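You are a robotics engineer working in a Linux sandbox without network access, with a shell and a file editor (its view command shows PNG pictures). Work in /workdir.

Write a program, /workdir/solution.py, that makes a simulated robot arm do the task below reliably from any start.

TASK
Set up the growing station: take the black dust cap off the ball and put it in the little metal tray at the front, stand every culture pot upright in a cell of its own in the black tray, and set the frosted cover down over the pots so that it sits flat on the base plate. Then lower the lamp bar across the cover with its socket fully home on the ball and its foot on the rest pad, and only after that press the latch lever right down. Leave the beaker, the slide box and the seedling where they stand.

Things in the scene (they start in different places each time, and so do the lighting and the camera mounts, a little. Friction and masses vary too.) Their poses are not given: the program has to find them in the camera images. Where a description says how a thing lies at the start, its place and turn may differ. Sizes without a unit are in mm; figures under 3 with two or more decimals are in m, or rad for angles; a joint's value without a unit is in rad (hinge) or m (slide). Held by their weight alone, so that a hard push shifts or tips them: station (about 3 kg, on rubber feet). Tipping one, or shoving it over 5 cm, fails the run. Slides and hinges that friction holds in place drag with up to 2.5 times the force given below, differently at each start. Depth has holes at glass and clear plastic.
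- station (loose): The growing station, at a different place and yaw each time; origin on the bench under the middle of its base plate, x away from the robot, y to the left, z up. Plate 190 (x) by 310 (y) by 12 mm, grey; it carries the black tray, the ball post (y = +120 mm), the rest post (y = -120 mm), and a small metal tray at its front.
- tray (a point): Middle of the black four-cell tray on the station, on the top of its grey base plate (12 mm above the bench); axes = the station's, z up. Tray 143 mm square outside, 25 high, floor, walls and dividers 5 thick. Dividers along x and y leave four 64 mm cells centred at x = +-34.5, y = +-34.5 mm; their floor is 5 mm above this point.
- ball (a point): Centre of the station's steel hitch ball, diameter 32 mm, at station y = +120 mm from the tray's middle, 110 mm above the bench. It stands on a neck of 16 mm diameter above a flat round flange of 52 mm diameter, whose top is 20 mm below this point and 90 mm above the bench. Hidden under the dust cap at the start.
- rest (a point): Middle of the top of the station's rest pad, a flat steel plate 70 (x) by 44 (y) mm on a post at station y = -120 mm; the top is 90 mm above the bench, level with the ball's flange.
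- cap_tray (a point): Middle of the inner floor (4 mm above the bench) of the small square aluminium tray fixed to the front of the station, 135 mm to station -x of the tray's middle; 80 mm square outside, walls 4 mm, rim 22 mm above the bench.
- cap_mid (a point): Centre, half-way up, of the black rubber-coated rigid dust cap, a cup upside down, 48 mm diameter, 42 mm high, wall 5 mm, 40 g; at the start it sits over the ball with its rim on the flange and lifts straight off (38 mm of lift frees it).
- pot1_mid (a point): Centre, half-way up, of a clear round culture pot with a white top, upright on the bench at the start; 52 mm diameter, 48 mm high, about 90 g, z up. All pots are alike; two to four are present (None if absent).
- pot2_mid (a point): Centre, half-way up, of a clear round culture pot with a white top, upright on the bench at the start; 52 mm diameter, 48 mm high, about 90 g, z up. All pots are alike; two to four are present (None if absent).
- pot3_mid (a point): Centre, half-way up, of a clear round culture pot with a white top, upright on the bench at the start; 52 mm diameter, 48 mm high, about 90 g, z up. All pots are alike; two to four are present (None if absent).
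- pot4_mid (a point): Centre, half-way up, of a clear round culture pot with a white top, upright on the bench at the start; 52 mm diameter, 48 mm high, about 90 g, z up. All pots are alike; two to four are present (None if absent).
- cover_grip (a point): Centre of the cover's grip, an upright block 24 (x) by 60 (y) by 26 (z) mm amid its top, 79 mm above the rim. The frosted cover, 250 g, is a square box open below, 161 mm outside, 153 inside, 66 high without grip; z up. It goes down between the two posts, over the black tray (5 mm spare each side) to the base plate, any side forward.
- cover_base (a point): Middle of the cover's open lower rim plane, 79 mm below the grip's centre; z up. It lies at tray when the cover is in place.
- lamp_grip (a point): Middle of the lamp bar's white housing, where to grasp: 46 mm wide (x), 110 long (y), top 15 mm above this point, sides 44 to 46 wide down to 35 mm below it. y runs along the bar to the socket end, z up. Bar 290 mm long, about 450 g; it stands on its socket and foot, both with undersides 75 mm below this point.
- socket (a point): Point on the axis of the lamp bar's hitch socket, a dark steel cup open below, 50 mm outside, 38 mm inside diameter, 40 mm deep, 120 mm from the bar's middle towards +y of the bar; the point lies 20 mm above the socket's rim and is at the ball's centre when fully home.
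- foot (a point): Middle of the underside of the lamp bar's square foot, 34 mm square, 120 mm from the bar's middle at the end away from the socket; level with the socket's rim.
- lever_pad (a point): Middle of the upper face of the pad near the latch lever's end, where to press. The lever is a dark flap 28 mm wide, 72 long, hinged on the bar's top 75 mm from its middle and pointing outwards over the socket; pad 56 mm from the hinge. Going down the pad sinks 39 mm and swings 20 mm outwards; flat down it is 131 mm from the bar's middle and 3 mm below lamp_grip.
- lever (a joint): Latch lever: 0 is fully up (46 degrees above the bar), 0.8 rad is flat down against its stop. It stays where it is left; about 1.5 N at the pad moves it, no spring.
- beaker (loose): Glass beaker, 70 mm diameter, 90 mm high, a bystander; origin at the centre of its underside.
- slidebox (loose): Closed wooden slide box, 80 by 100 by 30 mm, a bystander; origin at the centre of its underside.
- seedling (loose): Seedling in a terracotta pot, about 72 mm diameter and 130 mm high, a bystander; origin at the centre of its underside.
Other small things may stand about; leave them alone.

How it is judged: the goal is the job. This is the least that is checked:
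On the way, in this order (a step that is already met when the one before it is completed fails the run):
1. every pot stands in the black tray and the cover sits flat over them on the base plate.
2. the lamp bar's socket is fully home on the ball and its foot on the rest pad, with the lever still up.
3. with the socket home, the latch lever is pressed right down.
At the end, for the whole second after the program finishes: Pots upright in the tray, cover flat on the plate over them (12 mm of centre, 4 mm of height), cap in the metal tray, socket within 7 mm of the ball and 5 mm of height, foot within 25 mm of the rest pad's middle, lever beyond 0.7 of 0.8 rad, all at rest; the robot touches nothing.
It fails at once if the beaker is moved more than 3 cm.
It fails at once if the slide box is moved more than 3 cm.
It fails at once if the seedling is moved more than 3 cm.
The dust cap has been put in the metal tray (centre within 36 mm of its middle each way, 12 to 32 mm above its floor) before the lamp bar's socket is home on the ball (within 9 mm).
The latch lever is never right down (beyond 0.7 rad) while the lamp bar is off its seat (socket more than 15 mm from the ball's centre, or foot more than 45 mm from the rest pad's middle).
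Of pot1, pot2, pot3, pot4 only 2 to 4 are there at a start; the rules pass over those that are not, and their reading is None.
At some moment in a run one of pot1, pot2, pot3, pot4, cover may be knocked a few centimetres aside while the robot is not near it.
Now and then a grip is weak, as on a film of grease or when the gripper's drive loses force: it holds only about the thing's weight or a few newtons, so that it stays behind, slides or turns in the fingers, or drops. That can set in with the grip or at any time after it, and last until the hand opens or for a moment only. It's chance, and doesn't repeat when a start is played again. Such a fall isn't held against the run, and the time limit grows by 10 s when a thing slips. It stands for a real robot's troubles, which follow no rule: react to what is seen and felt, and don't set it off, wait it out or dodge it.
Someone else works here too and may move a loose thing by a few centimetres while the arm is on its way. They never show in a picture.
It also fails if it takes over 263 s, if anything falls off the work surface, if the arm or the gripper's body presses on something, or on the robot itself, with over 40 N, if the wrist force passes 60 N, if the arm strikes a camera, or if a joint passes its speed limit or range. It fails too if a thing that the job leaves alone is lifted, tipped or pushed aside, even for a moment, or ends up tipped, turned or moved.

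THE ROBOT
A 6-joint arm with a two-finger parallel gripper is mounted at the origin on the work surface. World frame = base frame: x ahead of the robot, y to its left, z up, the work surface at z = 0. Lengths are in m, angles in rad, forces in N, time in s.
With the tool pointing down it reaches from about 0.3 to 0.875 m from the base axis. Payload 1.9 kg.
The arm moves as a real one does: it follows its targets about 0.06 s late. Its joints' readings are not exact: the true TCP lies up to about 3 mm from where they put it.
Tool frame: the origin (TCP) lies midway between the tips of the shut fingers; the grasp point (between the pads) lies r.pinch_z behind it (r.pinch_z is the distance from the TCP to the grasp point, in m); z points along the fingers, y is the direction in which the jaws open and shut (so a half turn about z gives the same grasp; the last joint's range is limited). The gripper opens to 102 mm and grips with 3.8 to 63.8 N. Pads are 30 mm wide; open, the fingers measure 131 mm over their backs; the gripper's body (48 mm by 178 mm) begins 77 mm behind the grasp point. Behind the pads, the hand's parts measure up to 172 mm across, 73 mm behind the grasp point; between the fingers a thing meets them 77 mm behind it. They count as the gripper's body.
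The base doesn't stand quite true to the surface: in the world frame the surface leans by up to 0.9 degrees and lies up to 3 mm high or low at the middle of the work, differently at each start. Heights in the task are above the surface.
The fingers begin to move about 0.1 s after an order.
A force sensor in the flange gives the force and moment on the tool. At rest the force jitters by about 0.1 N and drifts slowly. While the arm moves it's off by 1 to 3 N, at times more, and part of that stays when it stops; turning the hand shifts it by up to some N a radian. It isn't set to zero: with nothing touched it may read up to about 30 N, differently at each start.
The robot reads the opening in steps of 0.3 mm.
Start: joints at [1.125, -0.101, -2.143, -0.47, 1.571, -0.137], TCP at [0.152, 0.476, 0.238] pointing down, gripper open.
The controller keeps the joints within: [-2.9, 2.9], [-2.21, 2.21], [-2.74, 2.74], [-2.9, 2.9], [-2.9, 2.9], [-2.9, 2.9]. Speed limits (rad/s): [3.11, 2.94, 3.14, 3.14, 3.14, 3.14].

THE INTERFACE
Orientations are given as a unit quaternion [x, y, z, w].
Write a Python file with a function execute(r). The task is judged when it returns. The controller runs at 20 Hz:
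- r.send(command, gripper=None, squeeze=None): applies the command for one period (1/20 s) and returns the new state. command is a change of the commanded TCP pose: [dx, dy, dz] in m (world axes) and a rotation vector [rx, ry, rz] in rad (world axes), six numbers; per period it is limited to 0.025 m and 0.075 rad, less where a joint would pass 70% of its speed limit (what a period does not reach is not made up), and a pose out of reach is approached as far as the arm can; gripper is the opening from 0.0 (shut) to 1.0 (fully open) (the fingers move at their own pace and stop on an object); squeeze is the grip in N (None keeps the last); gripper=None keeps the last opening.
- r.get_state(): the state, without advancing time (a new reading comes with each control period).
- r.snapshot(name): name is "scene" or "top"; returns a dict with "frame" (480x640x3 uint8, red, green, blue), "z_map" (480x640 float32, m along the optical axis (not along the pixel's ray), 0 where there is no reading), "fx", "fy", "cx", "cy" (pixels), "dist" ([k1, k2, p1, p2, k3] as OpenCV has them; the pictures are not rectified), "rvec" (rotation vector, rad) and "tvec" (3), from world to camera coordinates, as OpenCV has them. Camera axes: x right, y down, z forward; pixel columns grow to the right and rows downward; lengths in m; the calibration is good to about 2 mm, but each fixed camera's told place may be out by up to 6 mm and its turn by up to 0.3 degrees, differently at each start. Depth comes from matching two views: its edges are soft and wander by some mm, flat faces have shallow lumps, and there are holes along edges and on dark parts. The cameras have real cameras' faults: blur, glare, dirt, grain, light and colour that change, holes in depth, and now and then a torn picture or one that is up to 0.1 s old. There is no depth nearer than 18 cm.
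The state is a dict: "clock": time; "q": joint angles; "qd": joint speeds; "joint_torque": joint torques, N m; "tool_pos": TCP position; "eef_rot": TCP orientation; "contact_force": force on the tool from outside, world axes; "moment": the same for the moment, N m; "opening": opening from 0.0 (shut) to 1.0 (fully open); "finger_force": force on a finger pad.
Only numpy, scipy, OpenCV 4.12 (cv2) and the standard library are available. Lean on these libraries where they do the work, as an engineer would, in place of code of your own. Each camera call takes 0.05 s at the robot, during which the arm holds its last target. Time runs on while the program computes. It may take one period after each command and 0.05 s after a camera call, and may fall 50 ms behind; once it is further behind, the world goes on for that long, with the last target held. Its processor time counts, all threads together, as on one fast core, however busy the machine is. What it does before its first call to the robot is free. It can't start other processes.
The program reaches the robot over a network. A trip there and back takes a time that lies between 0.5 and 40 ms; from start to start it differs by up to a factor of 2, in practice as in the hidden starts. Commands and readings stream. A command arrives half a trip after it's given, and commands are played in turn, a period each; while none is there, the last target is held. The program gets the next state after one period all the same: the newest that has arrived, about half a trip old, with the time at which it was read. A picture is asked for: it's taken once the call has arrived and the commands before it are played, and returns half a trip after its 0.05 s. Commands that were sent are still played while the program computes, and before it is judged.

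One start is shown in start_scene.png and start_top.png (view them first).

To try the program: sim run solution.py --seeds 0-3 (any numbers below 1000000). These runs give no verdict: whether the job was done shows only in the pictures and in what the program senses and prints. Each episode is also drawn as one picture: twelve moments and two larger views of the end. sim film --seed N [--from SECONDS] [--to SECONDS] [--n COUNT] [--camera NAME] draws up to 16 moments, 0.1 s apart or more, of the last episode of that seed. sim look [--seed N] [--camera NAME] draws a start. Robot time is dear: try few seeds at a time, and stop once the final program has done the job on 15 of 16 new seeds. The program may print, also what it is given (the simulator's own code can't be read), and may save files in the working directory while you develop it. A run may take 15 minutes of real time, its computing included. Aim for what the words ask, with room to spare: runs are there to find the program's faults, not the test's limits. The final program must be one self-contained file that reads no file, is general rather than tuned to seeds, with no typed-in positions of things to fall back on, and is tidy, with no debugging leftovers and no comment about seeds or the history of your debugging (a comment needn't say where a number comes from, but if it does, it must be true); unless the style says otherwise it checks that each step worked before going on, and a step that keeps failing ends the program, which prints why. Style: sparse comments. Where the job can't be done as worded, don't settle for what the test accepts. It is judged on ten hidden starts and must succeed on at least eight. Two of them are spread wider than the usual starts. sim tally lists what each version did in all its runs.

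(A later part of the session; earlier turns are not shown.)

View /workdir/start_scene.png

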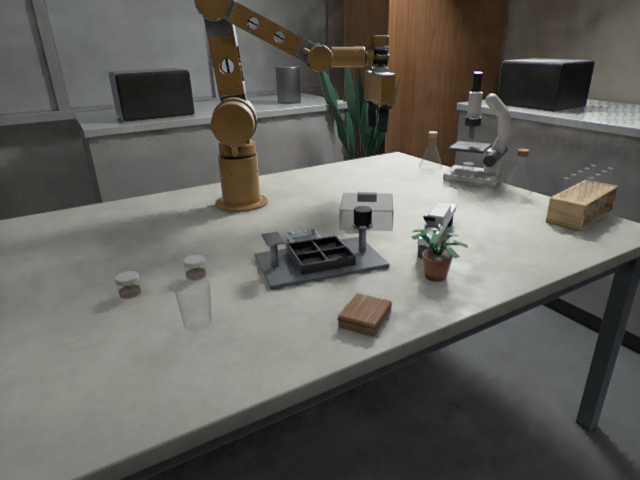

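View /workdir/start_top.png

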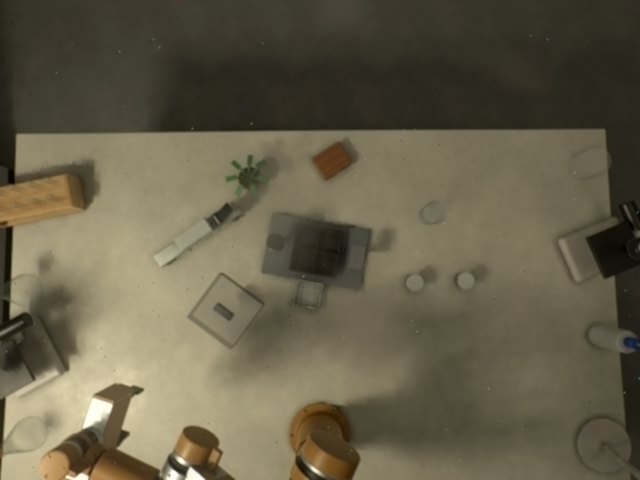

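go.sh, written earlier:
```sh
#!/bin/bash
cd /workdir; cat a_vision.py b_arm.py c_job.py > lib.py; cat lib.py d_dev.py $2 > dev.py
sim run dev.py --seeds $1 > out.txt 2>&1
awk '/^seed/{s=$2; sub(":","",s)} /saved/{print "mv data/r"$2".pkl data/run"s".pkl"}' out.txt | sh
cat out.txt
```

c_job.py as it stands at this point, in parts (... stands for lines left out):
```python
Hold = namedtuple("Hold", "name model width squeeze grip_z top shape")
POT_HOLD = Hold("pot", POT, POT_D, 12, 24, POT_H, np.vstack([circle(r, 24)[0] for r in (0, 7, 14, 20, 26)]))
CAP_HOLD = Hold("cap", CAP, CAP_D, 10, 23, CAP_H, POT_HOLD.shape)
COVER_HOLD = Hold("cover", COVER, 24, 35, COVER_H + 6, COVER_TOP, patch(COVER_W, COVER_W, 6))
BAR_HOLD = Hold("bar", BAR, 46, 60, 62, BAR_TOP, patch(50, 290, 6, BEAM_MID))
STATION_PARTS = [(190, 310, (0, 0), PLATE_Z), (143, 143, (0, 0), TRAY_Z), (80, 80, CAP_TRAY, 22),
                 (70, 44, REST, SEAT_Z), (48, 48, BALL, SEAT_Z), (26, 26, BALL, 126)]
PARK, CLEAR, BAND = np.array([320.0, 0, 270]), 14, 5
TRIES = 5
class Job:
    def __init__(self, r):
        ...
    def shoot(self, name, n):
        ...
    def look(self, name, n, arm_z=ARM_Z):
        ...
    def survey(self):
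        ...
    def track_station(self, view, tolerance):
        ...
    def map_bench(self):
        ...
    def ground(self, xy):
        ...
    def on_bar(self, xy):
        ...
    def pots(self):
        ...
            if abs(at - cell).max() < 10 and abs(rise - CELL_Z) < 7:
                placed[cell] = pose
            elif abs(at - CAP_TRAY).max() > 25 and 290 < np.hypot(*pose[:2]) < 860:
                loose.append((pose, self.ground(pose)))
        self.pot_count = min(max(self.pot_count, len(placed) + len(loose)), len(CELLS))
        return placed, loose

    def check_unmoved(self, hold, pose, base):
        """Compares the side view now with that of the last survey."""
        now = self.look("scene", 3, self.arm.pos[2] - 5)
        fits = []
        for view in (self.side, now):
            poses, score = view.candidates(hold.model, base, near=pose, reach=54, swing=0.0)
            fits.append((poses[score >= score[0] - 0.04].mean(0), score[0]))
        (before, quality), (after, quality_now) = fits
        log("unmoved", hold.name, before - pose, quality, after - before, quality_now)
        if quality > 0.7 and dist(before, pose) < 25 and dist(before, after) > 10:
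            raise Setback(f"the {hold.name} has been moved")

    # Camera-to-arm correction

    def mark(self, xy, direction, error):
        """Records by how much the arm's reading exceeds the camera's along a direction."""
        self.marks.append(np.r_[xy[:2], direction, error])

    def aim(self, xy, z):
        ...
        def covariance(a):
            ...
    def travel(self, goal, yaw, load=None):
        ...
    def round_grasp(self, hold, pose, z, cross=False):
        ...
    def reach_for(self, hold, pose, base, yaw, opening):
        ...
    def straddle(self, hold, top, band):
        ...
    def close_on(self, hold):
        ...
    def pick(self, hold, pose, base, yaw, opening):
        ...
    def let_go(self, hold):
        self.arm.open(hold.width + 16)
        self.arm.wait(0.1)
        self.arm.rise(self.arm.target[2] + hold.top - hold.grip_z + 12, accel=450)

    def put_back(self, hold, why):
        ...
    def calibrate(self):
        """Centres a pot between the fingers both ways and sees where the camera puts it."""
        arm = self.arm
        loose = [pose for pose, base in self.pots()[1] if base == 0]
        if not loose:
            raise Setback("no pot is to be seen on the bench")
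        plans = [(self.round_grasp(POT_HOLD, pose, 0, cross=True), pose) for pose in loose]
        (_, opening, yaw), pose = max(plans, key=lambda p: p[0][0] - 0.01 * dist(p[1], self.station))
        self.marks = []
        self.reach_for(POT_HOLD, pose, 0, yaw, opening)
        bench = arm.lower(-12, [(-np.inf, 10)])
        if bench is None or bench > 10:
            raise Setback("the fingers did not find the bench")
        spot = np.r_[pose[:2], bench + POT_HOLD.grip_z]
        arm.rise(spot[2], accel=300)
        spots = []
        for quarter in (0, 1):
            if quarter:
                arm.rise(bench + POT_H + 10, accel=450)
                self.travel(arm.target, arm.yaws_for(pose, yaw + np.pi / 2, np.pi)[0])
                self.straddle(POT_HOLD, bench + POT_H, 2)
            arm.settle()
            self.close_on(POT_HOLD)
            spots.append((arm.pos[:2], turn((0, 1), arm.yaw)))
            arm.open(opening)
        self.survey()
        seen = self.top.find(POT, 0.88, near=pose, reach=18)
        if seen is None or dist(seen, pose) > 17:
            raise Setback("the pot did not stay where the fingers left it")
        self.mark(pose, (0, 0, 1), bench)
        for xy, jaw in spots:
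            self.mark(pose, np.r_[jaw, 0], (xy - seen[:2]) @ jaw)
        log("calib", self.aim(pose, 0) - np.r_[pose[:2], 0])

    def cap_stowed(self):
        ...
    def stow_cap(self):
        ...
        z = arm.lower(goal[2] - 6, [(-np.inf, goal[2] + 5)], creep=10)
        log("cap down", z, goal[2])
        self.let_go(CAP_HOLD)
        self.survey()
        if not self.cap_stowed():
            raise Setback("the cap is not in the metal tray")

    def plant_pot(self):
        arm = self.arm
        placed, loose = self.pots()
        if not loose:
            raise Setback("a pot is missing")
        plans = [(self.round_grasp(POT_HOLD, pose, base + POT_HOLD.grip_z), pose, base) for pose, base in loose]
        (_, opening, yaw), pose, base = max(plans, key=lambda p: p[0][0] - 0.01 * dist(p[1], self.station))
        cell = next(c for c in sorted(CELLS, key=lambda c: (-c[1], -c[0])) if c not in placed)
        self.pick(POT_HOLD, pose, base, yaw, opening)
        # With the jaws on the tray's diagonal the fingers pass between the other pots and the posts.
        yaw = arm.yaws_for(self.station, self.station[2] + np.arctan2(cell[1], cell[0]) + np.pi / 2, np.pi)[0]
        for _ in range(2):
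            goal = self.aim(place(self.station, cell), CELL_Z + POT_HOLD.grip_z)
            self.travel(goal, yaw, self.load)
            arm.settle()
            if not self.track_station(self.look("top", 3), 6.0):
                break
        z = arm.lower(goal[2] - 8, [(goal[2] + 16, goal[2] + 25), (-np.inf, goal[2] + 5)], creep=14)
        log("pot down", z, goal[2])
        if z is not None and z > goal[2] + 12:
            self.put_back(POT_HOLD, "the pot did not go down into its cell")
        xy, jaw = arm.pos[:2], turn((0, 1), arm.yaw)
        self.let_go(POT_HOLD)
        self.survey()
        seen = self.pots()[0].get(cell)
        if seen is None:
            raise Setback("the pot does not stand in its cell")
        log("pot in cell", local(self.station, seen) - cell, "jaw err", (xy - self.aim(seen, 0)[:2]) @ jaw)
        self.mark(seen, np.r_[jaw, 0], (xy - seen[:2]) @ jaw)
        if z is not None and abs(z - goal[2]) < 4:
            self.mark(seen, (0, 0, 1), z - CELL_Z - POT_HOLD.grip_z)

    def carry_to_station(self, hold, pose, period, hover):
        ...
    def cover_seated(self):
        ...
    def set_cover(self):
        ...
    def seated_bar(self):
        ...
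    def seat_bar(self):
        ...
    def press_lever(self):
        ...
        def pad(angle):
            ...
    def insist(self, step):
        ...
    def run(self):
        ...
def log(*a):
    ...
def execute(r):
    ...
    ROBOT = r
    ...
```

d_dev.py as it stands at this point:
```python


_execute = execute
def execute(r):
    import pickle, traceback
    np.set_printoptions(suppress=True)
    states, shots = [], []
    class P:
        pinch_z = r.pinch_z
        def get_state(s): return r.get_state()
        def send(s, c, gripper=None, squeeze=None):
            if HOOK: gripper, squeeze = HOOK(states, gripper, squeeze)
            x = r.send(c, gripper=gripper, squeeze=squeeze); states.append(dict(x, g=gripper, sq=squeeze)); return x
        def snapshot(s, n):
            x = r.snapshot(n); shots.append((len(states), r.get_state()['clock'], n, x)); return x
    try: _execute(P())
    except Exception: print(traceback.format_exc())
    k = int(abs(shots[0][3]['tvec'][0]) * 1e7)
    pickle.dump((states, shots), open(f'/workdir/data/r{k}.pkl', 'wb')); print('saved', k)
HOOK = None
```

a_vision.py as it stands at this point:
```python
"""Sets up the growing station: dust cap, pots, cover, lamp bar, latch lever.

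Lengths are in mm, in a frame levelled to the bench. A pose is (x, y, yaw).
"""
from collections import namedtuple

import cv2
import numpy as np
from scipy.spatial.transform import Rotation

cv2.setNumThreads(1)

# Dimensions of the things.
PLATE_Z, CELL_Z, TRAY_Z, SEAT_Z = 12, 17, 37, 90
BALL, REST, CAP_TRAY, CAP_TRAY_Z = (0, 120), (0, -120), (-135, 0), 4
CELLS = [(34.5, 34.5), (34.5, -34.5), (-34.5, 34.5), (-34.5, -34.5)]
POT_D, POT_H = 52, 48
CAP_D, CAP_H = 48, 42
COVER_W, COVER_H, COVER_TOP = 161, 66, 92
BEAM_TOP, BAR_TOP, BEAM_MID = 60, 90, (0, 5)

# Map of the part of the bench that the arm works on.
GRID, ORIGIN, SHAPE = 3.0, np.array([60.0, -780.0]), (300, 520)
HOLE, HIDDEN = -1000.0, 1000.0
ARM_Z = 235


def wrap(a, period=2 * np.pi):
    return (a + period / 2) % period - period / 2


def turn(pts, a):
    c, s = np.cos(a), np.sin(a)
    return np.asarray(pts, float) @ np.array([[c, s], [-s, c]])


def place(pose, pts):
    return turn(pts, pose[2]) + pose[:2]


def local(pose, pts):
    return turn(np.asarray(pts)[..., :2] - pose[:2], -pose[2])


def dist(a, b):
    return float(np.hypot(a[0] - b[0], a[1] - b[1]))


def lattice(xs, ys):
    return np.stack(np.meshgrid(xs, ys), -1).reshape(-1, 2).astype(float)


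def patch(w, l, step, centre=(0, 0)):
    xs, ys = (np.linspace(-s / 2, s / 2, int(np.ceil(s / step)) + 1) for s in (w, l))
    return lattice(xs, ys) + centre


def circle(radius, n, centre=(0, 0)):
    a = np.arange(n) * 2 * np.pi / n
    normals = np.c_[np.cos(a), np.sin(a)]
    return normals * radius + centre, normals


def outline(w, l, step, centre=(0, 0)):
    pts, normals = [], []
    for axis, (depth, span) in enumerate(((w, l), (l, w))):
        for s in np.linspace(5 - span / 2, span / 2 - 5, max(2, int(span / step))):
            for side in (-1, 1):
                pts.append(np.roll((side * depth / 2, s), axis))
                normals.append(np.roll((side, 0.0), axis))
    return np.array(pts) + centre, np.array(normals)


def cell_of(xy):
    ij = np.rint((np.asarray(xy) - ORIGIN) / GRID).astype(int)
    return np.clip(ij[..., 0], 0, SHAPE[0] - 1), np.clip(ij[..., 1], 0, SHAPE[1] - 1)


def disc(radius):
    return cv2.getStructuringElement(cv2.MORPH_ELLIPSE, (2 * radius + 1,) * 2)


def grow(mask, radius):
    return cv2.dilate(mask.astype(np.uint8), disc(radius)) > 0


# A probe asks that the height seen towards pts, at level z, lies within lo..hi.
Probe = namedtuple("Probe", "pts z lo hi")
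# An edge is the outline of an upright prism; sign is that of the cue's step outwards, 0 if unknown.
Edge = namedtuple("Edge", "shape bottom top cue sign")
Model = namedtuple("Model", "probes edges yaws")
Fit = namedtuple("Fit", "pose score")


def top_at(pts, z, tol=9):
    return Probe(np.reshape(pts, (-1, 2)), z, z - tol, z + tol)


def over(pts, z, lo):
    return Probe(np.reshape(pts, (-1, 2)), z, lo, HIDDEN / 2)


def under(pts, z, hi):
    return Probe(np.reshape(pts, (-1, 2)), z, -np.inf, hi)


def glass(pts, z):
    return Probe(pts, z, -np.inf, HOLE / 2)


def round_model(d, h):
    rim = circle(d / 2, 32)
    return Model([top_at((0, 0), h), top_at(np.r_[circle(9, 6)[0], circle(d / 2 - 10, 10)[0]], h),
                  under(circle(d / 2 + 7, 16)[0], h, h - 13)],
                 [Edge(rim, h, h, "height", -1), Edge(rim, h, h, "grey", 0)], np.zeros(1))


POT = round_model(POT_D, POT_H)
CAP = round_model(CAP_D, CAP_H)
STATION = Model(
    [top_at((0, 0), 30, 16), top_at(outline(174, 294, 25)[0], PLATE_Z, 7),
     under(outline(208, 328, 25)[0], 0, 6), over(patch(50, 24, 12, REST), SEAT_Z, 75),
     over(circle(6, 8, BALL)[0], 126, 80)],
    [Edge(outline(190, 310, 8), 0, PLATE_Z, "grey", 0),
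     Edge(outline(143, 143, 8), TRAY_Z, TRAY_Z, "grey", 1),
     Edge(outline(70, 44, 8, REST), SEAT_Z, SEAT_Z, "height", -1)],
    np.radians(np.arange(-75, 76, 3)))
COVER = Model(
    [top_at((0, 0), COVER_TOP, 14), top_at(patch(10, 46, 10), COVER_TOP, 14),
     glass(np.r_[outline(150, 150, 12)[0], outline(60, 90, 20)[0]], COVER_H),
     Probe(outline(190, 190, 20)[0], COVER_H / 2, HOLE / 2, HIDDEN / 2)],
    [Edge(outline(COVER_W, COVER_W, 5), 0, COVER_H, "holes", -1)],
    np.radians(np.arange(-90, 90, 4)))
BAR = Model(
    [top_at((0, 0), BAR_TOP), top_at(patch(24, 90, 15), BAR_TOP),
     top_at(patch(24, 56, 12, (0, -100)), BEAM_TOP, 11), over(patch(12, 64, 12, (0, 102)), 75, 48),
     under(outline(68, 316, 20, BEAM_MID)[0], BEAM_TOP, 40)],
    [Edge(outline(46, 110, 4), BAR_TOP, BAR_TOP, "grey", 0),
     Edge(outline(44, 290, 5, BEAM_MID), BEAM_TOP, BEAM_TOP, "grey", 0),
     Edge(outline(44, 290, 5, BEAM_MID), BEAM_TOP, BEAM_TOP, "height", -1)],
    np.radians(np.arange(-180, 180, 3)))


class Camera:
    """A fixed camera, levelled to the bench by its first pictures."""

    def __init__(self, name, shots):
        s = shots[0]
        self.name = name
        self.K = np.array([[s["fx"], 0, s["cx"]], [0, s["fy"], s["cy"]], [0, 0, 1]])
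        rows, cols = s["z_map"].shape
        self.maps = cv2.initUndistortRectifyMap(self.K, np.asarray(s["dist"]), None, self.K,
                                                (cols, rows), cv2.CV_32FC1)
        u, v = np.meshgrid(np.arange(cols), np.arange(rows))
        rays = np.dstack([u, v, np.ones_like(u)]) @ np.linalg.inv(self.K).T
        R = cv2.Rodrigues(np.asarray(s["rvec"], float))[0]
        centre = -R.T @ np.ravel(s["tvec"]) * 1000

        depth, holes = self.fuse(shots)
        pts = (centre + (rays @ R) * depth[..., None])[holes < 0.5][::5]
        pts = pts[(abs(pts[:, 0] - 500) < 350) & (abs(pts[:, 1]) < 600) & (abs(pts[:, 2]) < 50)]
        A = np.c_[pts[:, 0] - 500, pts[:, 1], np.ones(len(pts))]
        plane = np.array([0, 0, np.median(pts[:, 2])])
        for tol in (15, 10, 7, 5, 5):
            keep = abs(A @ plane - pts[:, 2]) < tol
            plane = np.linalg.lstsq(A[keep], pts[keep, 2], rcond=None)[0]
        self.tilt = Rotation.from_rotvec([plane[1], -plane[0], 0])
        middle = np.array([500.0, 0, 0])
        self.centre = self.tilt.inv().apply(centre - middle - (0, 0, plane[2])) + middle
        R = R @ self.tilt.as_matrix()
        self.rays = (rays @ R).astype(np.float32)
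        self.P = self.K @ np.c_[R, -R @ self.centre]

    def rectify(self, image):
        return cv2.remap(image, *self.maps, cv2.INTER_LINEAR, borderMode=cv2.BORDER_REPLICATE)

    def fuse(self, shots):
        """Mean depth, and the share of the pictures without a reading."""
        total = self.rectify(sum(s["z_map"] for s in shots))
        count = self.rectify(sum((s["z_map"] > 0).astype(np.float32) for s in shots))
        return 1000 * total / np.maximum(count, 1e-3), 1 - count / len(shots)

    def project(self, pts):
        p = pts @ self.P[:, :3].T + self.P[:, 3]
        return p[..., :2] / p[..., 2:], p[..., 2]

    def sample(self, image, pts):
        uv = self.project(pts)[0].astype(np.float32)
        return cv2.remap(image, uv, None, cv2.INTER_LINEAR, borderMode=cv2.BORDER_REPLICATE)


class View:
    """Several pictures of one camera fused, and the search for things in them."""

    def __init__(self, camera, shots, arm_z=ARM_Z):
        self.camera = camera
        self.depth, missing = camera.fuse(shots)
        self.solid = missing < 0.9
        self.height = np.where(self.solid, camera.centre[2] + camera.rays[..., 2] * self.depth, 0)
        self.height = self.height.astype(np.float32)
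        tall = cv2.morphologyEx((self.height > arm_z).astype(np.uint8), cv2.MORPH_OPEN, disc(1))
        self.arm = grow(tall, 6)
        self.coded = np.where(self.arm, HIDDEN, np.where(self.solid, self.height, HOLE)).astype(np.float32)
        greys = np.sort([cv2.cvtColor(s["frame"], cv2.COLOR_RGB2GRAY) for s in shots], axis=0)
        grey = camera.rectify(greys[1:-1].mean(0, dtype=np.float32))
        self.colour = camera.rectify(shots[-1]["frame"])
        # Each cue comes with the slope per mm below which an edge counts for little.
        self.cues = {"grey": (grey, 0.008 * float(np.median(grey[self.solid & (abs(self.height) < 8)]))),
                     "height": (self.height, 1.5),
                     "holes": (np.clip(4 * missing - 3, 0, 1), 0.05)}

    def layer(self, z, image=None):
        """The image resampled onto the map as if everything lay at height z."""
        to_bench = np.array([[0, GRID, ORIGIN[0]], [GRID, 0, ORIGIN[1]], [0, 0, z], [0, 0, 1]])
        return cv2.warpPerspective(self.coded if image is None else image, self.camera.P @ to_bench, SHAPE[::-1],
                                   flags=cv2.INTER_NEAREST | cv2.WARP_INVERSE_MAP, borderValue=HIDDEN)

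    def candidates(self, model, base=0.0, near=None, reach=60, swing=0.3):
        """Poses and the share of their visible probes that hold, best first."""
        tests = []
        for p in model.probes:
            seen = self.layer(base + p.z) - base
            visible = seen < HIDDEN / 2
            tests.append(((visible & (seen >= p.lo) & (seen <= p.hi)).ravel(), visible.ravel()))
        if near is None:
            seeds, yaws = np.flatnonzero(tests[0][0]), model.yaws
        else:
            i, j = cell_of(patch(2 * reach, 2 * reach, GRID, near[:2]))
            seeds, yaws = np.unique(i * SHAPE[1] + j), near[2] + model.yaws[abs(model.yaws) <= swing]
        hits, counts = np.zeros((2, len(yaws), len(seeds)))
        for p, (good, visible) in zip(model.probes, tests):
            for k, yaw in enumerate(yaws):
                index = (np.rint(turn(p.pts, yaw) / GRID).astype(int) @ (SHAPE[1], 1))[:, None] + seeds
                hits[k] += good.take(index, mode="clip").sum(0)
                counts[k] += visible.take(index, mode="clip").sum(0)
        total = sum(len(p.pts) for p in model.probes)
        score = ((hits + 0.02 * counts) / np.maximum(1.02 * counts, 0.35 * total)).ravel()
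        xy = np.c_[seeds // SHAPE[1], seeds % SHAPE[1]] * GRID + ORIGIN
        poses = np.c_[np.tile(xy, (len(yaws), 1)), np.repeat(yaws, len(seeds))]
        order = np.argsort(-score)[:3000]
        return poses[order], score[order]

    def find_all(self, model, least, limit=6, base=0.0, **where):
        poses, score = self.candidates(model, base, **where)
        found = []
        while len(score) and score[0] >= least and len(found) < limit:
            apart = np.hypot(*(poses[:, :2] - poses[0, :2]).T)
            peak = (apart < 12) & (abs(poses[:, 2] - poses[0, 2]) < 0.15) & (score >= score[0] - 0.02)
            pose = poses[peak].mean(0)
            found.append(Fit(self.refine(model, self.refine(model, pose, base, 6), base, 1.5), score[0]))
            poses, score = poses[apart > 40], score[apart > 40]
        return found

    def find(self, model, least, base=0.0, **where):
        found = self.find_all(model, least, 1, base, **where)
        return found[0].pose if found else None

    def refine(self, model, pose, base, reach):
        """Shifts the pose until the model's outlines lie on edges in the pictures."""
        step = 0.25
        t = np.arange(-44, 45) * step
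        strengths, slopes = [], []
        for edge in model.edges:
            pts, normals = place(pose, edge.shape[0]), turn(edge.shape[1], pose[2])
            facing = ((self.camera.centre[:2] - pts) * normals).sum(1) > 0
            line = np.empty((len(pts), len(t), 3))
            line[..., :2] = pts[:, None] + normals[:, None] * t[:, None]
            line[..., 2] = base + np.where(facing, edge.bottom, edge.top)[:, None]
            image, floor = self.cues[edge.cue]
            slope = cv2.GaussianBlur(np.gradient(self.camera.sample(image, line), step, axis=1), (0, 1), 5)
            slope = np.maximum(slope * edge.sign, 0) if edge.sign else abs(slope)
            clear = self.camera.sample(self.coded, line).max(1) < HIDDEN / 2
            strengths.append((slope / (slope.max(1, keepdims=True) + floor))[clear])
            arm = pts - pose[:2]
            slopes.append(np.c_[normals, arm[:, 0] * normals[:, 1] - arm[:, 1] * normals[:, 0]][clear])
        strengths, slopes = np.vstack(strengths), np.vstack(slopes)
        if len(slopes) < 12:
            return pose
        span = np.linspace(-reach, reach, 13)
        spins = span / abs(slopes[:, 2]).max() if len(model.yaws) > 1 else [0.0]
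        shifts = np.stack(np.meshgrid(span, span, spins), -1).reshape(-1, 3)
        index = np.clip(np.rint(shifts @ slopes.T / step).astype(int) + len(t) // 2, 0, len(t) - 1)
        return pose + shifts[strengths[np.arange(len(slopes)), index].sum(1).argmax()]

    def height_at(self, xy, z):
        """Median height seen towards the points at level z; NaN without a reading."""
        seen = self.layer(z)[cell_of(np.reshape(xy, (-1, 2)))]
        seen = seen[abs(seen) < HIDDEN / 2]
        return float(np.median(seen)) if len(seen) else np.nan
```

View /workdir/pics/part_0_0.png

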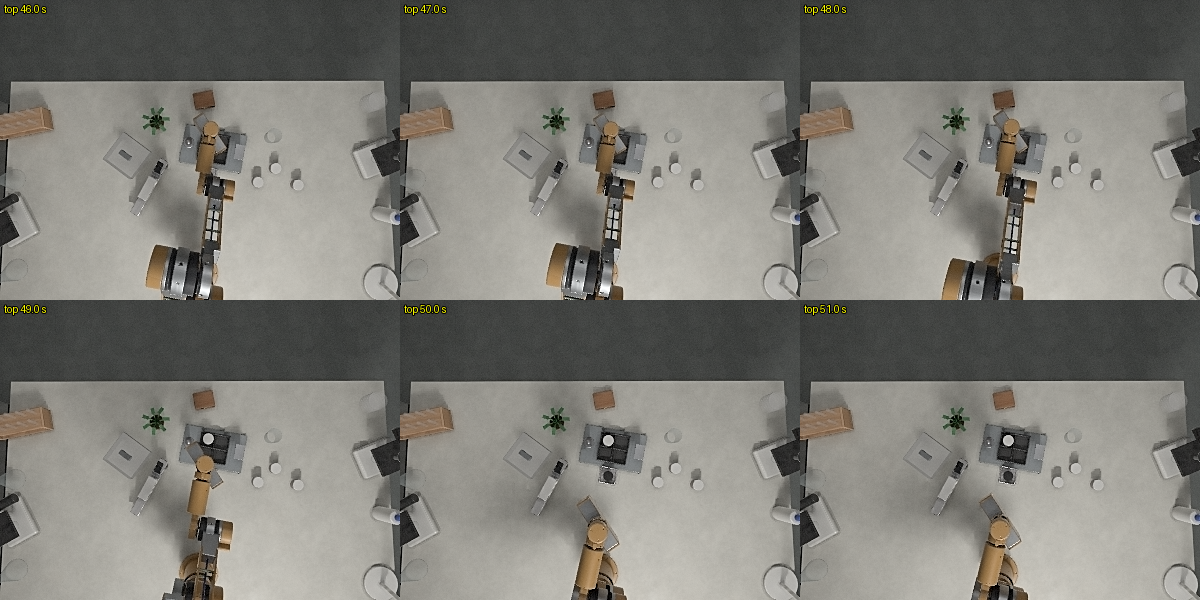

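```bash
cd /workdir; rm data/r33429.pkl; python3 - <<'E'
s=open('c_job.py').read()
a=s.index("        # With the jaws on the tray's");b=s.index("        for _ in range(2):\n            goal")
s=s[:a]+"        yaw = self.planting_yaw(cell, placed.values())\n"+s[b:]
s=s.replace('''    def plant_pot(self):''','''    def planting_yaw(self, cell, others):
        """The yaw that keeps the fingers off the other pots and the hand off the ball."""
        arm, spot = self.arm, place(self.station, cell)
        (fingers, _), (body, _) = hand_parts(POT_D + 6)

        def merit(yaw):
            pose = np.r_[spot, yaw]
            gaps = [np.hypot(*(place(pose, fingers) - p[:2]).T).min() - POT_D / 2 for p in others]
            gaps.append(np.hypot(*(place(pose, body) - place(self.station, BALL)).T).min() - 16)
            gaps.append(np.hypot(*(place(pose, fingers) - place(self.station, REST)).T).min() - 36)
            return min(gaps + [16]) - 1.5 * abs(yaw - arm.yaw)

        return max((arm.yaws_for(spot, a, np.pi)[0] for a in np.arange(48) * np.pi / 48), key=merit)

    def plant_pot(self):''')
s=s.replace('''        self.mark(seen, np.r_[jaw, 0], (xy - seen[:2]) @ jaw)
        if z''','''        if abs((xy - self.aim(seen, 0)[:2]) @ jaw) < 3.5:
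            self.mark(seen, np.r_[jaw, 0], (xy - seen[:2]) @ jaw)
        if z''')
s=s.replace("self.arm.open(hold.width + 16)","self.arm.open(hold.width + 10)")
open('c_job.py','w').write(s)
s=open('d_dev.py').read()
s=s.replace('''    pickle.dump((states, shots), open(f'/workdir/data/r{k}.pkl', 'wb')); print('saved', k)''','''    import os; os.makedirs(f'/workdir/data/r{k}', exist_ok=True)
    for _, _, _, x in shots:
        x['frame'] = cv2.imencode('.jpg', x['frame'], [cv2.IMWRITE_JPEG_QUALITY, 93])[1]; x['z_map'] = (x['z_map'] * 5000).clip(0, 65535).astype(np.uint16)
    pickle.dump(states, open(f'/workdir/data/r{k}/states.pkl', 'wb'))
    for i in range(0, len(shots), 60): pickle.dump(shots[i:i + 60], open(f'/workdir/data/r{k}/shots{i:04d}.pkl', 'wb'))
    print('saved', k)''')
open('d_dev.py','w').write(s)
s=open('go.sh').read()
s=s.replace('''/saved/{print "mv data/r"$2".pkl data/run"s".pkl"}''','''$1=="saved"{print "rm -rf data/run"s"; mv data/r"$2" data/run"s}''')
open('go.sh','w').write(s)
open('u.py','a').write('''
def run(s):
    import glob
    st=pickle.load(open(f'data/run{s}/states.pkl','rb'));sh=[]
    for f in sorted(glob.glob(f'data/run{s}/shots*')): sh+=pickle.load(open(f,'rb'))
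    groups=[]
    for i,t,n,x in sh:
        x['frame']=cv2.imdecode(x['frame'],1);x['z_map']=x['z_map'].astype(np.float32)/5000
        if groups and groups[-1][0]==i and groups[-1][2]==n: groups[-1][3].append(x)
        else: groups.append([i,t,n,[x]])
    return st,groups
''')
E
time ./go.sh 1-3
```

```text
seed 1: ran (76.25 s, 1.27 s of it while the program computed)
  peaks (forces smoothed over 0.04 s; joint_speed as a share of its limit): {'wrist_N': 19.47, 'joint_speed': 0.51}; upsets: ['pot2 knocked at 48.8 s']
  printed:
    4.4 unmoved pot [ 8.25 -8.93  0.  ] 0.91 [ 1.11 -0.52  0.  ] 0.91
    13.0 grip pot 51.84 11.98 [ 405.76 -168.65   28.02]
    18.8 grip pot 51.84 12.0 [ 405.97 -168.82   28.18]
    21.7 station [-0.17  0.08  0.  ]
    21.8 calib [  6.54 -11.01   3.82]
    24.0 unmoved cap [  9.01 -13.76   0.  ] 0.88 [ 4.04 -0.92  0.  ] 0.88
    28.1 grip cap 48.02 10.0 [618.76   4.1  115.84]
    32.1 cap down 30.42 30.8
    35.2 station [-0.07 -0.17 -0.  ]
    37.4 unmoved pot [ 9.33 -8.5   0.  ] 0.91 [ 3.27 -2.6   0.  ] 0.91
    41.3 grip pot 51.84 12.0 [ 405.21 -168.44   26.84]
    44.1 station [-0.92  0.33  0.  ]
    46.2 pot down 44.15 44.71
    50.3 station [-0.17  0.33  0.  ]
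    50.4 pot in cell [-5.63  6.37] jaw err -4.69
    53.1 unmoved pot [  7.   -22.94   0.  ] 0.73 [-60.75 -10.31   0.  ] 0.92
    53 s, plant_pot: the pot has been moved
    56.6 station [-0.17  0.33  0.  ]
    59.5 unmoved pot [  3.05 -22.71   0.  ] 0.76 [ 0.6 -0.6  0. ] 0.73
    63.4 grip pot 51.84 12.0 [ 609.15 -373.38   26.95]
    66.3 station [ 0.08  0.08 -0.  ]
    68.9 pot down 42.76 44.34
    72.5 station [-0.17  0.83 -0.  ]
    72.6 pot in cell [1.33 0.18] jaw err 0.22
    Traceback (most recent call last):
      File "/workdir/dev.py", line 978, in execute
        try: _execute(P())
             ~~~~~~~~^^^^^
      File "/workdir/dev.py", line 959, in execute
        Job(r).run()
        ~~~~~~~~~~^^
      File "/workdir/dev.py", line 946, in run
        self.insist(self.set_cover)
        ~~~~~~~~~~~^^^^^^^^^^^^^^^^
      File "/workdir/dev.py", line 931, in insist
        return step()
      File "/workdir/dev.py", line 846, in set_cover
        _, seen = self.carry_to_station(COVER_HOLD, pose, np.pi / 2, hover)
                  ~~~~~~~~~~~~~~~~~~~~~^^^^^^^^^^^^^^^^^^^^^^^^^^^^^^^^^^^^
      File "/workdir/dev.py", line 819, in carry_to_station
        self.pick(hold, pose, 0, yaw, opening)
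        ~~~~~~~~~^^^^^^^^^^^^^^^^^^^^^^^^^^^^^
      File "/workdir/dev.py", line 682, in pick
        self.reach_for(hold, pose, base, yaw, opening)
        ~~~~~~~~~~~~~~^^^^^^^^^^^^^^^^^^^^^^^^^^^^^^^^
      File "/workdir/dev.py", line 665, in reach_for
        self.check_unmoved(hold, pose, base)
        ~~~~~~~~~~~~~~~~~~^^^^^^^^^^^^^^^^^^
      File "/workdir/dev.py", line 607, in check_unmoved
        fits.append((poses[score >= score[0] - 0.04].mean(0), score[0]))
                                    ~~~~~^^^
    IndexError: index 0 is out of bounds for axis 0 with size 0
    
    saved 192848
seed 2: ran (88.58 s, 1.41 s of it while the program computed)
  peaks (forces smoothed over 0.04 s; joint_speed as a share of its limit): {'wrist_N': 20.66, 'joint_speed': 0.55}; upsets: ['pot2 was moved 19 mm at 6.9 s', 'cover knocked at 51.5 s']
  printed:
    5.0 unmoved pot [0.5  0.08 0.  ] 0.94 [-1.57  2.52  0.  ] 0.91
    13.6 grip pot 51.84 11.99 [ 399.17 -312.9    25.33]
    19.0 grip pot 51.84 12.0 [ 399.54 -312.81   25.6 ]
    22.3 station [ 0.   -0.15  0.  ]
    22.4 calib [-5.11 -3.14  1.58]
    24.5 unmoved cap [ 8.9  -5.66  0.  ] 1.0 [0. 1. 0.] 0.97
    28.6 grip cap 47.77 10.0 [606.42 -57.45 113.7 ]
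    32.7 cap down 28.07 28.56
    35.9 station [ 0.07  0.11 -0.  ]
    38.4 unmoved pot [1.84 1.3  0.  ] 0.94 [-1.91  1.64  0.  ] 0.94
    42.2 grip pot 51.84 12.0 [ 399.06 -312.85   24.98]
    45.2 station [-1.5   0.1  -0.01]
    47.6 pot down 44.41 42.53
    51.7 station [-0.18  0.14  0.  ]
    51.8 pot in cell [ 0.87 -1.65] jaw err 1.42
    54.6 unmoved pot [ 7.43 -0.82  0.  ] 0.94 [-1.12  1.12  0.  ] 0.91
    58.6 grip pot 51.84 11.99 [ 516.78 -460.13   25.41]
    61.6 station [ 0.   -0.07 -0.  ]
    64.2 pot down 42.52 44.02
    67.5 station [-0.36 -0.2   0.  ]
    67.6 pot in cell [-0.6  -1.74] jaw err -0.92
    70.5 unmoved pot [ 2.54 -0.28  0.  ] 0.91 [ 0.53 -0.62  0.  ] 0.91
    74.5 grip pot 51.84 11.99 [ 447.18 -520.04   25.68]
    77.6 station [0.5  0.35 0.01]
    80.2 pot down 42.33 43.68
    84.0 station [-0.15 -0.2   0.  ]
    84.1 pot in cell [-0.05 -2.09] jaw err 0.29
    Traceback (most recent call last):
      File "/workdir/dev.py", line 978, in execute
        try: _execute(P())
             ~~~~~~~~^^^^^
      File "/workdir/dev.py", line 959, in execute
        Job(r).run()
        ~~~~~~~~~~^^
      File "/workdir/dev.py", line 946, in run
        self.insist(self.set_cover)
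        ~~~~~~~~~~~^^^^^^^^^^^^^^^^
      File "/workdir/dev.py", line 931, in insist
        return step()
      File "/workdir/dev.py", line 846, in set_cover
        _, seen = self.carry_to_station(COVER_HOLD, pose, np.pi / 2, hover)
                  ~~~~~~~~~~~~~~~~~~~~~^^^^^^^^^^^^^^^^^^^^^^^^^^^^^^^^^^^^
      File "/workdir/dev.py", line 819, in carry_to_station
        self.pick(hold, pose, 0, yaw, opening)
        ~~~~~~~~~^^^^^^^^^^^^^^^^^^^^^^^^^^^^^
      File "/workdir/dev.py", line 682, in pick
        self.reach_for(hold, pose, base, yaw, opening)
        ~~~~~~~~~~~~~~^^^^^^^^^^^^^^^^^^^^^^^^^^^^^^^^
      File "/workdir/dev.py", line 665, in reach_for
        self.check_unmoved(hold, pose, base)
        ~~~~~~~~~~~~~~~~~~^^^^^^^^^^^^^^^^^^
      File "/workdir/dev.py", line 607, in check_unmoved
        fits.append((poses[score >= score[0] - 0.04].mean(0), score[0]))
                                    ~~~~~^^^
    IndexError: index 0 is out of bounds for axis 0 with size 0
    
    saved 165270
seed 3: ran (79.25 s, 1.16 s of it while the program computed)
  peaks (forces smoothed over 0.04 s; joint_speed as a share of its limit): {'wrist_N': 15.61, 'joint_speed': 0.46}; upsets: ['pot1 was moved 25 mm at 5.9 s', 'cover knocked at 32.2 s']
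  printed:
    5.2 unmoved pot [ 9.68 -1.43  0.  ] 0.97 [ 2.1 -1.5  0. ] 0.97
    15.4 grip pot 51.84 12.0 [ 567.55 -261.12   21.09]
    21.3 grip pot 51.84 11.99 [ 568.07 -261.12   21.86]
    25.0 station [ 0.    0.05 -0.  ]
    25.2 calib [ 1.54  0.97 -2.36]
    27.4 unmoved cap [ 10.63 -10.65   0.  ] 0.97 [0.5  1.25 0.  ] 0.97
    31.5 grip cap 47.77 10.0 [591.79 171.91 110.14]
    35.7 cap down 23.44 24.73
    39.6 station [0.   0.05 0.  ]
    42.1 unmoved pot [10.98 -2.32  0.  ] 1.0 [-1.  3.  0.] 1.0
    47.0 grip pot 51.84 12.0 [ 567.46 -261.09   21.2 ]
    50.1 station [ 0.5 -0.2 -0. ]
    52.5 pot down 39.83 38.75
    56.9 station [ 0.  -0.2  0. ]
    57.0 pot in cell [ 0.45 -3.49] jaw err 3.24
    59.5 unmoved pot [ 7.03 -0.39  0.  ] 0.91 [-0.48  1.92  0.  ] 0.91
    64.4 grip pot 51.84 12.0 [ 398.38 -423.44   21.64]
    68.1 station [0.   0.05 0.  ]
    70.5 pot down 40.86 39.72
    74.7 station [ 0.    0.05 -0.  ]
    74.8 pot in cell [-0.89 -1.65] jaw err 0.69
    Traceback (most recent call last):
      File "/workdir/dev.py", line 978, in execute
        try: _execute(P())
             ~~~~~~~~^^^^^
      File "/workdir/dev.py", line 959, in execute
        Job(r).run()
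        ~~~~~~~~~~^^
      File "/workdir/dev.py", line 946, in run
        self.insist(self.set_cover)
        ~~~~~~~~~~~^^^^^^^^^^^^^^^^
      File "/workdir/dev.py", line 931, in insist
        return step()
      File "/workdir/dev.py", line 846, in set_cover
        _, seen = self.carry_to_station(COVER_HOLD, pose, np.pi / 2, hover)
                  ~~~~~~~~~~~~~~~~~~~~~^^^^^^^^^^^^^^^^^^^^^^^^^^^^^^^^^^^^
      File "/workdir/dev.py", line 819, in carry_to_station
        self.pick(hold, pose, 0, yaw, opening)
        ~~~~~~~~~^^^^^^^^^^^^^^^^^^^^^^^^^^^^^
      File "/workdir/dev.py", line 682, in pick
        self.reach_for(hold, pose, base, yaw, opening)
        ~~~~~~~~~~~~~~^^^^^^^^^^^^^^^^^^^^^^^^^^^^^^^^
      File "/workdir/dev.py", line 665, in reach_for
        self.check_unmoved(hold, pose, base)
        ~~~~~~~~~~~~~~~~~~^^^^^^^^^^^^^^^^^^
      File "/workdir/dev.py", line 607, in check_unmoved
        fits.append((poses[score >= score[0] - 0.04].mean(0), score[0]))
                                    ~~~~~^^^
    IndexError: index 0 is out of bounds for axis 0 with size 0
    
    saved 49921
seed 1 drawn, picture: /workdir/pics/film_21_1.png
seed 2 drawn, picture: /workdir/pics/film_21_2.png
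seed 3 drawn, picture: /workdir/pics/film_21_3.png
3 run

real	1m45.208s
user	0m0.060s
sys	0m0.018s
```

```bash
cd /workdir; python3 - <<'E'
s=open('a_vision.py').read()
s=s.replace("np.arange(-90, 90, 4)","np.arange(-88, 92, 4)")
open('a_vision.py','w').write(s)
s=open('c_job.py').read()
a=s.index("    def check_unmoved");b=s.index("    # Camera-to-arm")
s=s[:a]+'''    def check_unmoved(self, hold, pose, base, then, now):
        """Compares two side views of a thing, which the hand hides from the top camera."""
        poses, score = then.candidates(hold.model, base, near=pose, reach=21, swing=0)
        before, quality = poses[score >= score[0] - 0.04].mean(0), score[0]
        poses, score = now.candidates(hold.model, base, near=before, reach=45, swing=0)
        after = poses[score >= score[0] - 0.04].mean(0)
        still = now.candidates(hold.model, base, near=before, reach=3, swing=0)[1][0]
        log("unmoved", hold.name, before - pose, quality, after - before, score[0], still)
        if quality > 0.7 and dist(before, after) > 9 and still < min(quality, score[0]) - 0.05:
            raise Setback(f"the {hold.name} has been moved")

    def look_under_hand(self):
        return self.look("scene", 3, self.arm.pos[2] - 5)

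'''+s[b:]
s=s.replace("self.check_unmoved(hold, pose, base)\n","self.check_unmoved(hold, pose, base, self.side, self.look_under_hand())\n")
s=s.replace('''            arm.open(opening)
        self.survey()
''','''            arm.open(opening)
        arm.rise(bench + POT_H + 50, accel=600)
        left = self.look_under_hand()
        self.survey()
        self.check_unmoved(POT_HOLD, pose, 0, left, self.side)
''')
open('c_job.py','w').write(s)
E
time ./go.sh 4-6
```

```text
seed 4: ran (196.82 s, 2.53 s of it while the program computed)
  peaks (forces smoothed over 0.04 s; joint_speed as a share of its limit): {'wrist_N': 22.16, 'joint_speed': 0.51}
  printed:
    4.8 unmoved pot [18.25 -7.61  0.  ] 0.94 [6.25 1.5  0.  ] 0.94 0.91
    12.8 grip pot 51.84 11.98 [ 345.23 -303.53   29.37]
    18.2 grip pot 51.84 12.0 [ 345.33 -304.17   29.82]
    22.7 station [ 0.    0.   -0.01]
    22.8 unmoved pot [16.68 -4.25  0.  ] 0.94 [1.67 0.14 0.  ] 0.94 0.94
    22.8 calib [ 6.27 -4.22  5.56]
    25.2 unmoved cap [ 11.58 -10.19   0.  ] 0.91 [ 3.07 -1.38  0.  ] 0.94 0.94
    29.6 grip cap 48.02 10.0 [700.75  92.96 117.68]
    33.9 cap down 31.17 32.3
    38.0 station [ 0.5  0.  -0. ]
    40.6 unmoved pot [18.85 -6.6   0.  ] 0.97 [4. 0. 0.] 0.97 0.97
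    45.4 grip pot 51.84 11.99 [ 541.36 -318.45   29.02]
    48.6 station [ 1.   -0.25 -0.  ]
    51.0 pot down 46.73 46.2
    54.6 station [ 0.05 -0.1  -0.01]
    54.7 pot in cell [ 0.58 -3.57] jaw err 3.28
    57.0 unmoved pot [19.75 -7.    0.  ] 0.94 [2.7 0.3 0. ] 0.91 0.91
    60.9 grip pot 51.84 11.99 [ 345.01 -304.54   28.93]
    64.3 station [ 1.   -0.75  0.  ]
    66.8 pot down 46.86 46.7
    71.1 station [ 0.5   0.   -0.01]
    71.2 pot in cell [ 3.16 -0.34] jaw err 1.24
    73.8 unmoved pot [19.11 -2.    0.  ] 0.88 [ 3.64 -3.    0.  ] 0.91 0.88
    78.6 grip pot 51.84 12.0 [ 630.5  -348.4    29.02]
    81.7 station [ 1.   -0.25  0.  ]
    84.2 pot down 46.64 46.76
    88.0 station [ 0.25  0.   -0.  ]
    88.2 pot in cell [ 2.13 -2.01] jaw err -0.67
    90.9 unmoved cover [ 11.47 -14.31   0.  ] 0.74 [1.32 1.25 0.  ] 0.74 0.73
    94.7 grip cover 23.89 35.01 [643.84 330.36  77.36]
    98.3 station [-5.5   0.25  0.  ]
    98.3 held cover None 0.74
    105 s, set_cover: the cover does not hang true in the fingers
    109.1 station [ 5.85 -0.25 -0.  ]
    111.9 unmoved cover [ 10.68 -11.82   0.  ] 0.73 [ 2.16 -8.43  0.  ] 0.74 0.74
    116.3 grip cover 23.89 35.0 [645.36 327.94  77.29]
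    119.9 station [-5.85  0.25 -0.  ]
    119.9 held cover None 0.74
    127 s, set_cover: the cover does not hang true in the fingers
    130.8 station [ 5.75 -0.25 -0.01]
    133.5 unmoved cover [ 10.7 -14.6   0. ] 0.74 [ 2.35 -0.36  0.  ] 0.74 0.74
    137.9 grip cover 23.89 35.01 [646.32 325.96  77.27]
    141.6 station [-5.75  0.25  0.01]
    141.6 held cover None 0.74
    148 s, set_cover: the cover does not hang true in the fingers
    152.0 station [ 5.83 -0.25 -0.  ]
    154.8 unmoved cover [ 10.82 -15.86   0.  ] 0.74 [-0.05  0.97  0.  ] 0.72 0.72
    159.2 grip cover 23.89 35.0 [648.7  324.    77.27]
    162.8 station [-5.33  0.25  0.  ]
    162.8 held cover None 0.74
    169 s, set_cover: the cover does not hang true in the fingers
    173.6 station [ 5.57 -0.39 -0.  ]
    176.4 unmoved cover [ 10.28 -10.84  -0.  ] 0.73 [ 0.21 -4.2   0.  ] 0.74 0.73
    180.8 grip cover 23.89 35.01 [649.98 321.81  77.27]
    184.4 station [-6.07  0.64  0.  ]
    184.4 held cover None 0.79
    191 s, set_cover: the cover does not hang true in the fingers
    195.1 station [ 6.   -0.75 -0.  ]
    giving up: set_cover: the cover does not hang true in the fingers
    saved 57892
seed 5: ran (208.7 s, 2.29 s of it while the program computed)
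  peaks (forces smoothed over 0.04 s; joint_speed as a share of its limit): {'wrist_N': 23.34, 'joint_speed': 0.45}; upsets: ['cover knocked at 54.2 s']
  printed:
    4.7 unmoved pot [ 7.33 -7.92  0.  ] 0.91 [ 3.17 -0.21  0.  ] 0.91 0.91
    13.5 grip pot 51.84 11.99 [ 434.28 -252.36   25.07]
    19.4 grip pot 51.84 12.0 [ 434.55 -252.29   25.33]
    23.9 station [-0.18 -0.11 -0.  ]
    24.0 unmoved pot [ 5.12 -4.13  0.  ] 0.94 [-2.37  1.38  0.  ] 0.94 0.91
    24.0 calib [ 2.85 -5.67  1.32]
    26.2 unmoved cap [ 9.08 -7.34  0.  ] 0.91 [-2.16  0.36  0.  ] 0.91 0.91
    30.6 grip cap 47.26 10.0 [654.76  -7.78 113.74]
    34.9 cap down 27.45 28.3
    38.9 station [-0.3  -0.25 -0.  ]
    41.2 unmoved pot [ 2. -6.  0.] 0.94 [ 9.64 -1.64  0.  ] 0.94 0.91
    46.0 grip pot 51.84 12.0 [ 434.22 -252.35   24.89]
    49.0 station [-1.   -0.62  0.01]
    51.5 pot down 42.53 42.27
    55.9 station [-0.1  -0.05 -0.  ]
    56.1 pot in cell [-0.96 -3.52] jaw err 3.71
    58.5 unmoved pot [ 10.23 -11.73   0.  ] 0.91 [ 1.08 -1.38  0.  ] 0.91 0.91
    63.4 grip pot 51.84 12.0 [ 439.68 -409.52   25.09]
    66.5 station [-1.   -0.75  0.01]
    69.0 pot down 42.42 42.49
    73.3 station [-0.07 -0.43 -0.  ]
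    73.4 pot in cell [ 0.48 -3.36] jaw err 3.2
    76.3 unmoved cover [  4.53 -12.93   0.  ] 0.77 [ 7.05 -8.35  0.  ] 0.78 0.75
    80.9 grip cover 23.89 34.99 [476.53 513.64  73.27]
    86.5 station [-0.17 -0.92 -0.  ]
    86.5 held cover None 0.79
    96 s, set_cover: the cover does not hang true in the fingers
    100.2 station [-0.25 -0.5  -0.  ]
    103.2 unmoved cover [  3.21 -13.     0.  ] 0.77 [ 2.38 -3.5   0.  ] 0.78 0.77
    107.8 grip cover 23.89 34.98 [474.78 509.42  73.27]
    113.3 station [-0.07 -0.86 -0.  ]
    113.3 held cover None 0.79
    123 s, set_cover: the cover does not hang true in the fingers
    127.1 station [-0.25 -0.5  -0.  ]
    130.1 unmoved cover [  4.34 -13.94  -0.  ] 0.79 [ 1.83 -0.27  0.  ] 0.78 0.77
    134.7 grip cover 23.89 34.97 [473.51 504.96  73.3 ]
    140.2 station [ 0.08 -0.75 -0.  ]
    140.2 held cover None 0.79
    149 s, set_cover: the cover does not hang true in the fingers
    153.4 station [-0.38 -0.25 -0.  ]
    156.4 unmoved cover [  3.64 -10.71   0.  ] 0.78 [ 0.74 -0.48  0.  ] 0.78 0.76
    161.0 grip cover 23.89 34.99 [472.28 499.17  73.33]
    166.5 station [ 0.   -0.79 -0.  ]
    166.5 held cover None 0.79
    176 s, set_cover: the cover does not hang true in the fingers
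    180.3 station [-0.25 -0.25 -0.  ]
    183.2 unmoved cover [ 2.17 -7.96 -0.  ] 0.81 [0.64 1.03 0.  ] 0.81 0.78
    187.8 grip cover 23.89 34.96 [470.79 494.94  73.27]
    193.3 station [ 0.   -0.75 -0.  ]
    193.3 held cover None 0.79
    203 s, set_cover: the cover does not hang true in the fingers
    207.0 station [-0.25 -0.25 -0.  ]
    giving up: set_cover: the cover does not hang true in the fingers
    saved 42819
seed 6: ran (172.77 s, 2.5 s of it while the program computed)
  peaks (forces smoothed over 0.04 s; joint_speed as a share of its limit): {'wrist_N': 15.73, 'joint_speed': 0.56}; upsets: ['pot1 knocked at 21.6 s']
  printed:
    5.0 unmoved pot [13.62 -1.62  0.  ] 0.91 [2.2  0.32 0.  ] 0.94 0.91
    14.3 grip pot 51.84 11.99 [ 448.83 -251.01   28.23]
    19.7 grip pot 51.84 11.99 [ 448.8  -251.26   28.28]
    24.1 station [ 0.31 -0.19  0.  ]
    24.3 unmoved pot [ 8.92 -4.54  0.  ] 0.94 [ 5.42 -1.38  0.  ] 0.91 0.88
    24.3 calib [2.89 1.49 4.22]
    26.5 unmoved cap [13.62 -7.99  0.  ] 0.91 [-1.5  1.5  0. ] 0.94 0.94
    30.9 grip cap 47.77 1.32 [632.62 104.25 116.34]
    31 s, stow_cap: it slipped out of the fingers
    35.1 station [0.23 0.15 0.  ]
    37.4 unmoved cap [11.12 -4.99  0.  ] 0.94 [ 3.   -2.83  0.  ] 0.91 0.91
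    41.8 grip cap 47.26 10.0 [632.66 103.79 116.42]
    46.0 cap down 29.85 31.11
    49.9 station [0.67 0.13 0.01]
    52.2 unmoved pot [14.67 -4.67  0.  ] 0.94 [-2.02 -0.16  0.  ] 0.91 0.88
    57.0 grip pot 51.84 11.99 [ 448.93 -251.54   27.84]
    60.1 station [-0.64 -0.99  0.  ]
    62.5 pot down 46.4 45.04
    66.8 station [-0.09 -0.64  0.  ]
    67.0 pot in cell [-0.59 -0.67] jaw err 0.93
    69.3 unmoved pot [13.19  1.19  0.  ] 0.91 [ 6.56 -4.06  0.  ] 0.91 0.91
    74.1 grip pot 51.84 12.0 [ 497.63 -328.77   27.87]
    77.3 station [ 1.06 -1.19  0.01]
    79.7 pot down 46.71 46.21
    83.9 station [ 0.31 -0.49  0.  ]
    84.0 pot in cell [-0.07  0.69] jaw err -0.75
    86.2 unmoved pot [11.96  0.65  0.  ] 0.91 [ 4.71 -4.07  0.  ] 0.94 0.94
    91.0 grip pot 51.84 12.0 [ 374.34 -293.94   27.85]
    94.2 station [-0.19 -0.44  0.  ]
    96.7 pot down 46.18 46.3
    101.0 station [ 0.12 -0.62  0.  ]
    101.1 pot in cell [ 0.68 -1.11] jaw err 0.55
    103.8 unmoved pot [17.69 -0.85  0.  ] 0.91 [ 5.14 -0.44  0.  ] 0.91 0.91
    108.6 grip pot 51.84 11.99 [ 431.86 -439.55   27.7 ]
    112.0 station [0.06 0.06 0.01]
    114.4 pot down 46.85 46.26
    118.6 station [ 0.21 -0.26  0.  ]
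    118.7 pot in cell [-0.77 -1.34] jaw err -0.09
    121.2 unmoved cover [11.35 -9.63 -0.  ] 0.74 [ 1.29 -1.48  0.  ] 0.74 0.73
    125.8 grip cover 23.89 34.92 [401.61 426.86  76.72]
    130.9 station [-0.33 -0.54  0.  ]
    130.9 held cover [0.22 1.61 0.01] 1.0
    135.1 cover down 87.4 89.51
    138.7 station [ 0.56 -0.69  0.01]
    138.8 cover seat [ 0.66 -0.81] 102.6
    140.8 unmoved bar [ 17.79 -17.29   0.  ] 0.71 [7.91 2.89 0.  ] 0.75 0.72
    145.4 grip bar 45.74 59.8 [530.08 167.84  67.28]
    148.7 station [-0.81 -0.44  0.  ]
    148.7 held bar [-1.26  2.58  0.  ] 1.0
    151.6 bar down 186.22 157.51 [-0.71 -2.33  3.08]
    153.6 bar down 182.7 157.51 [-1.11 -3.14  2.67]
    157.8 bar down 156.98 157.51 [-3.19 -0.31  4.79]
    161.0 station [ 0.23 -0.69  0.  ]
    161.1 bar seat [-3.76 -3.95] [-1.81 -3.94] 182.22
    161.1 bar seat [-3.76 -3.95] [-1.81 -3.94] 182.22
    167.9 lever 166.53 167.63 9.65
    171.1 station [ 0.36 -0.29  0.01]
    171.2 lever tip 160.07
    done
    saved 182455
seed 4 drawn, picture: /workdir/pics/film_24_4.png
seed 5 drawn, picture: /workdir/pics/film_24_5.png
seed 6 drawn, picture: /workdir/pics/film_24_6.png
3 run

real	4m8.024s
user	0m0.053s
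sys	0m0.026s
```

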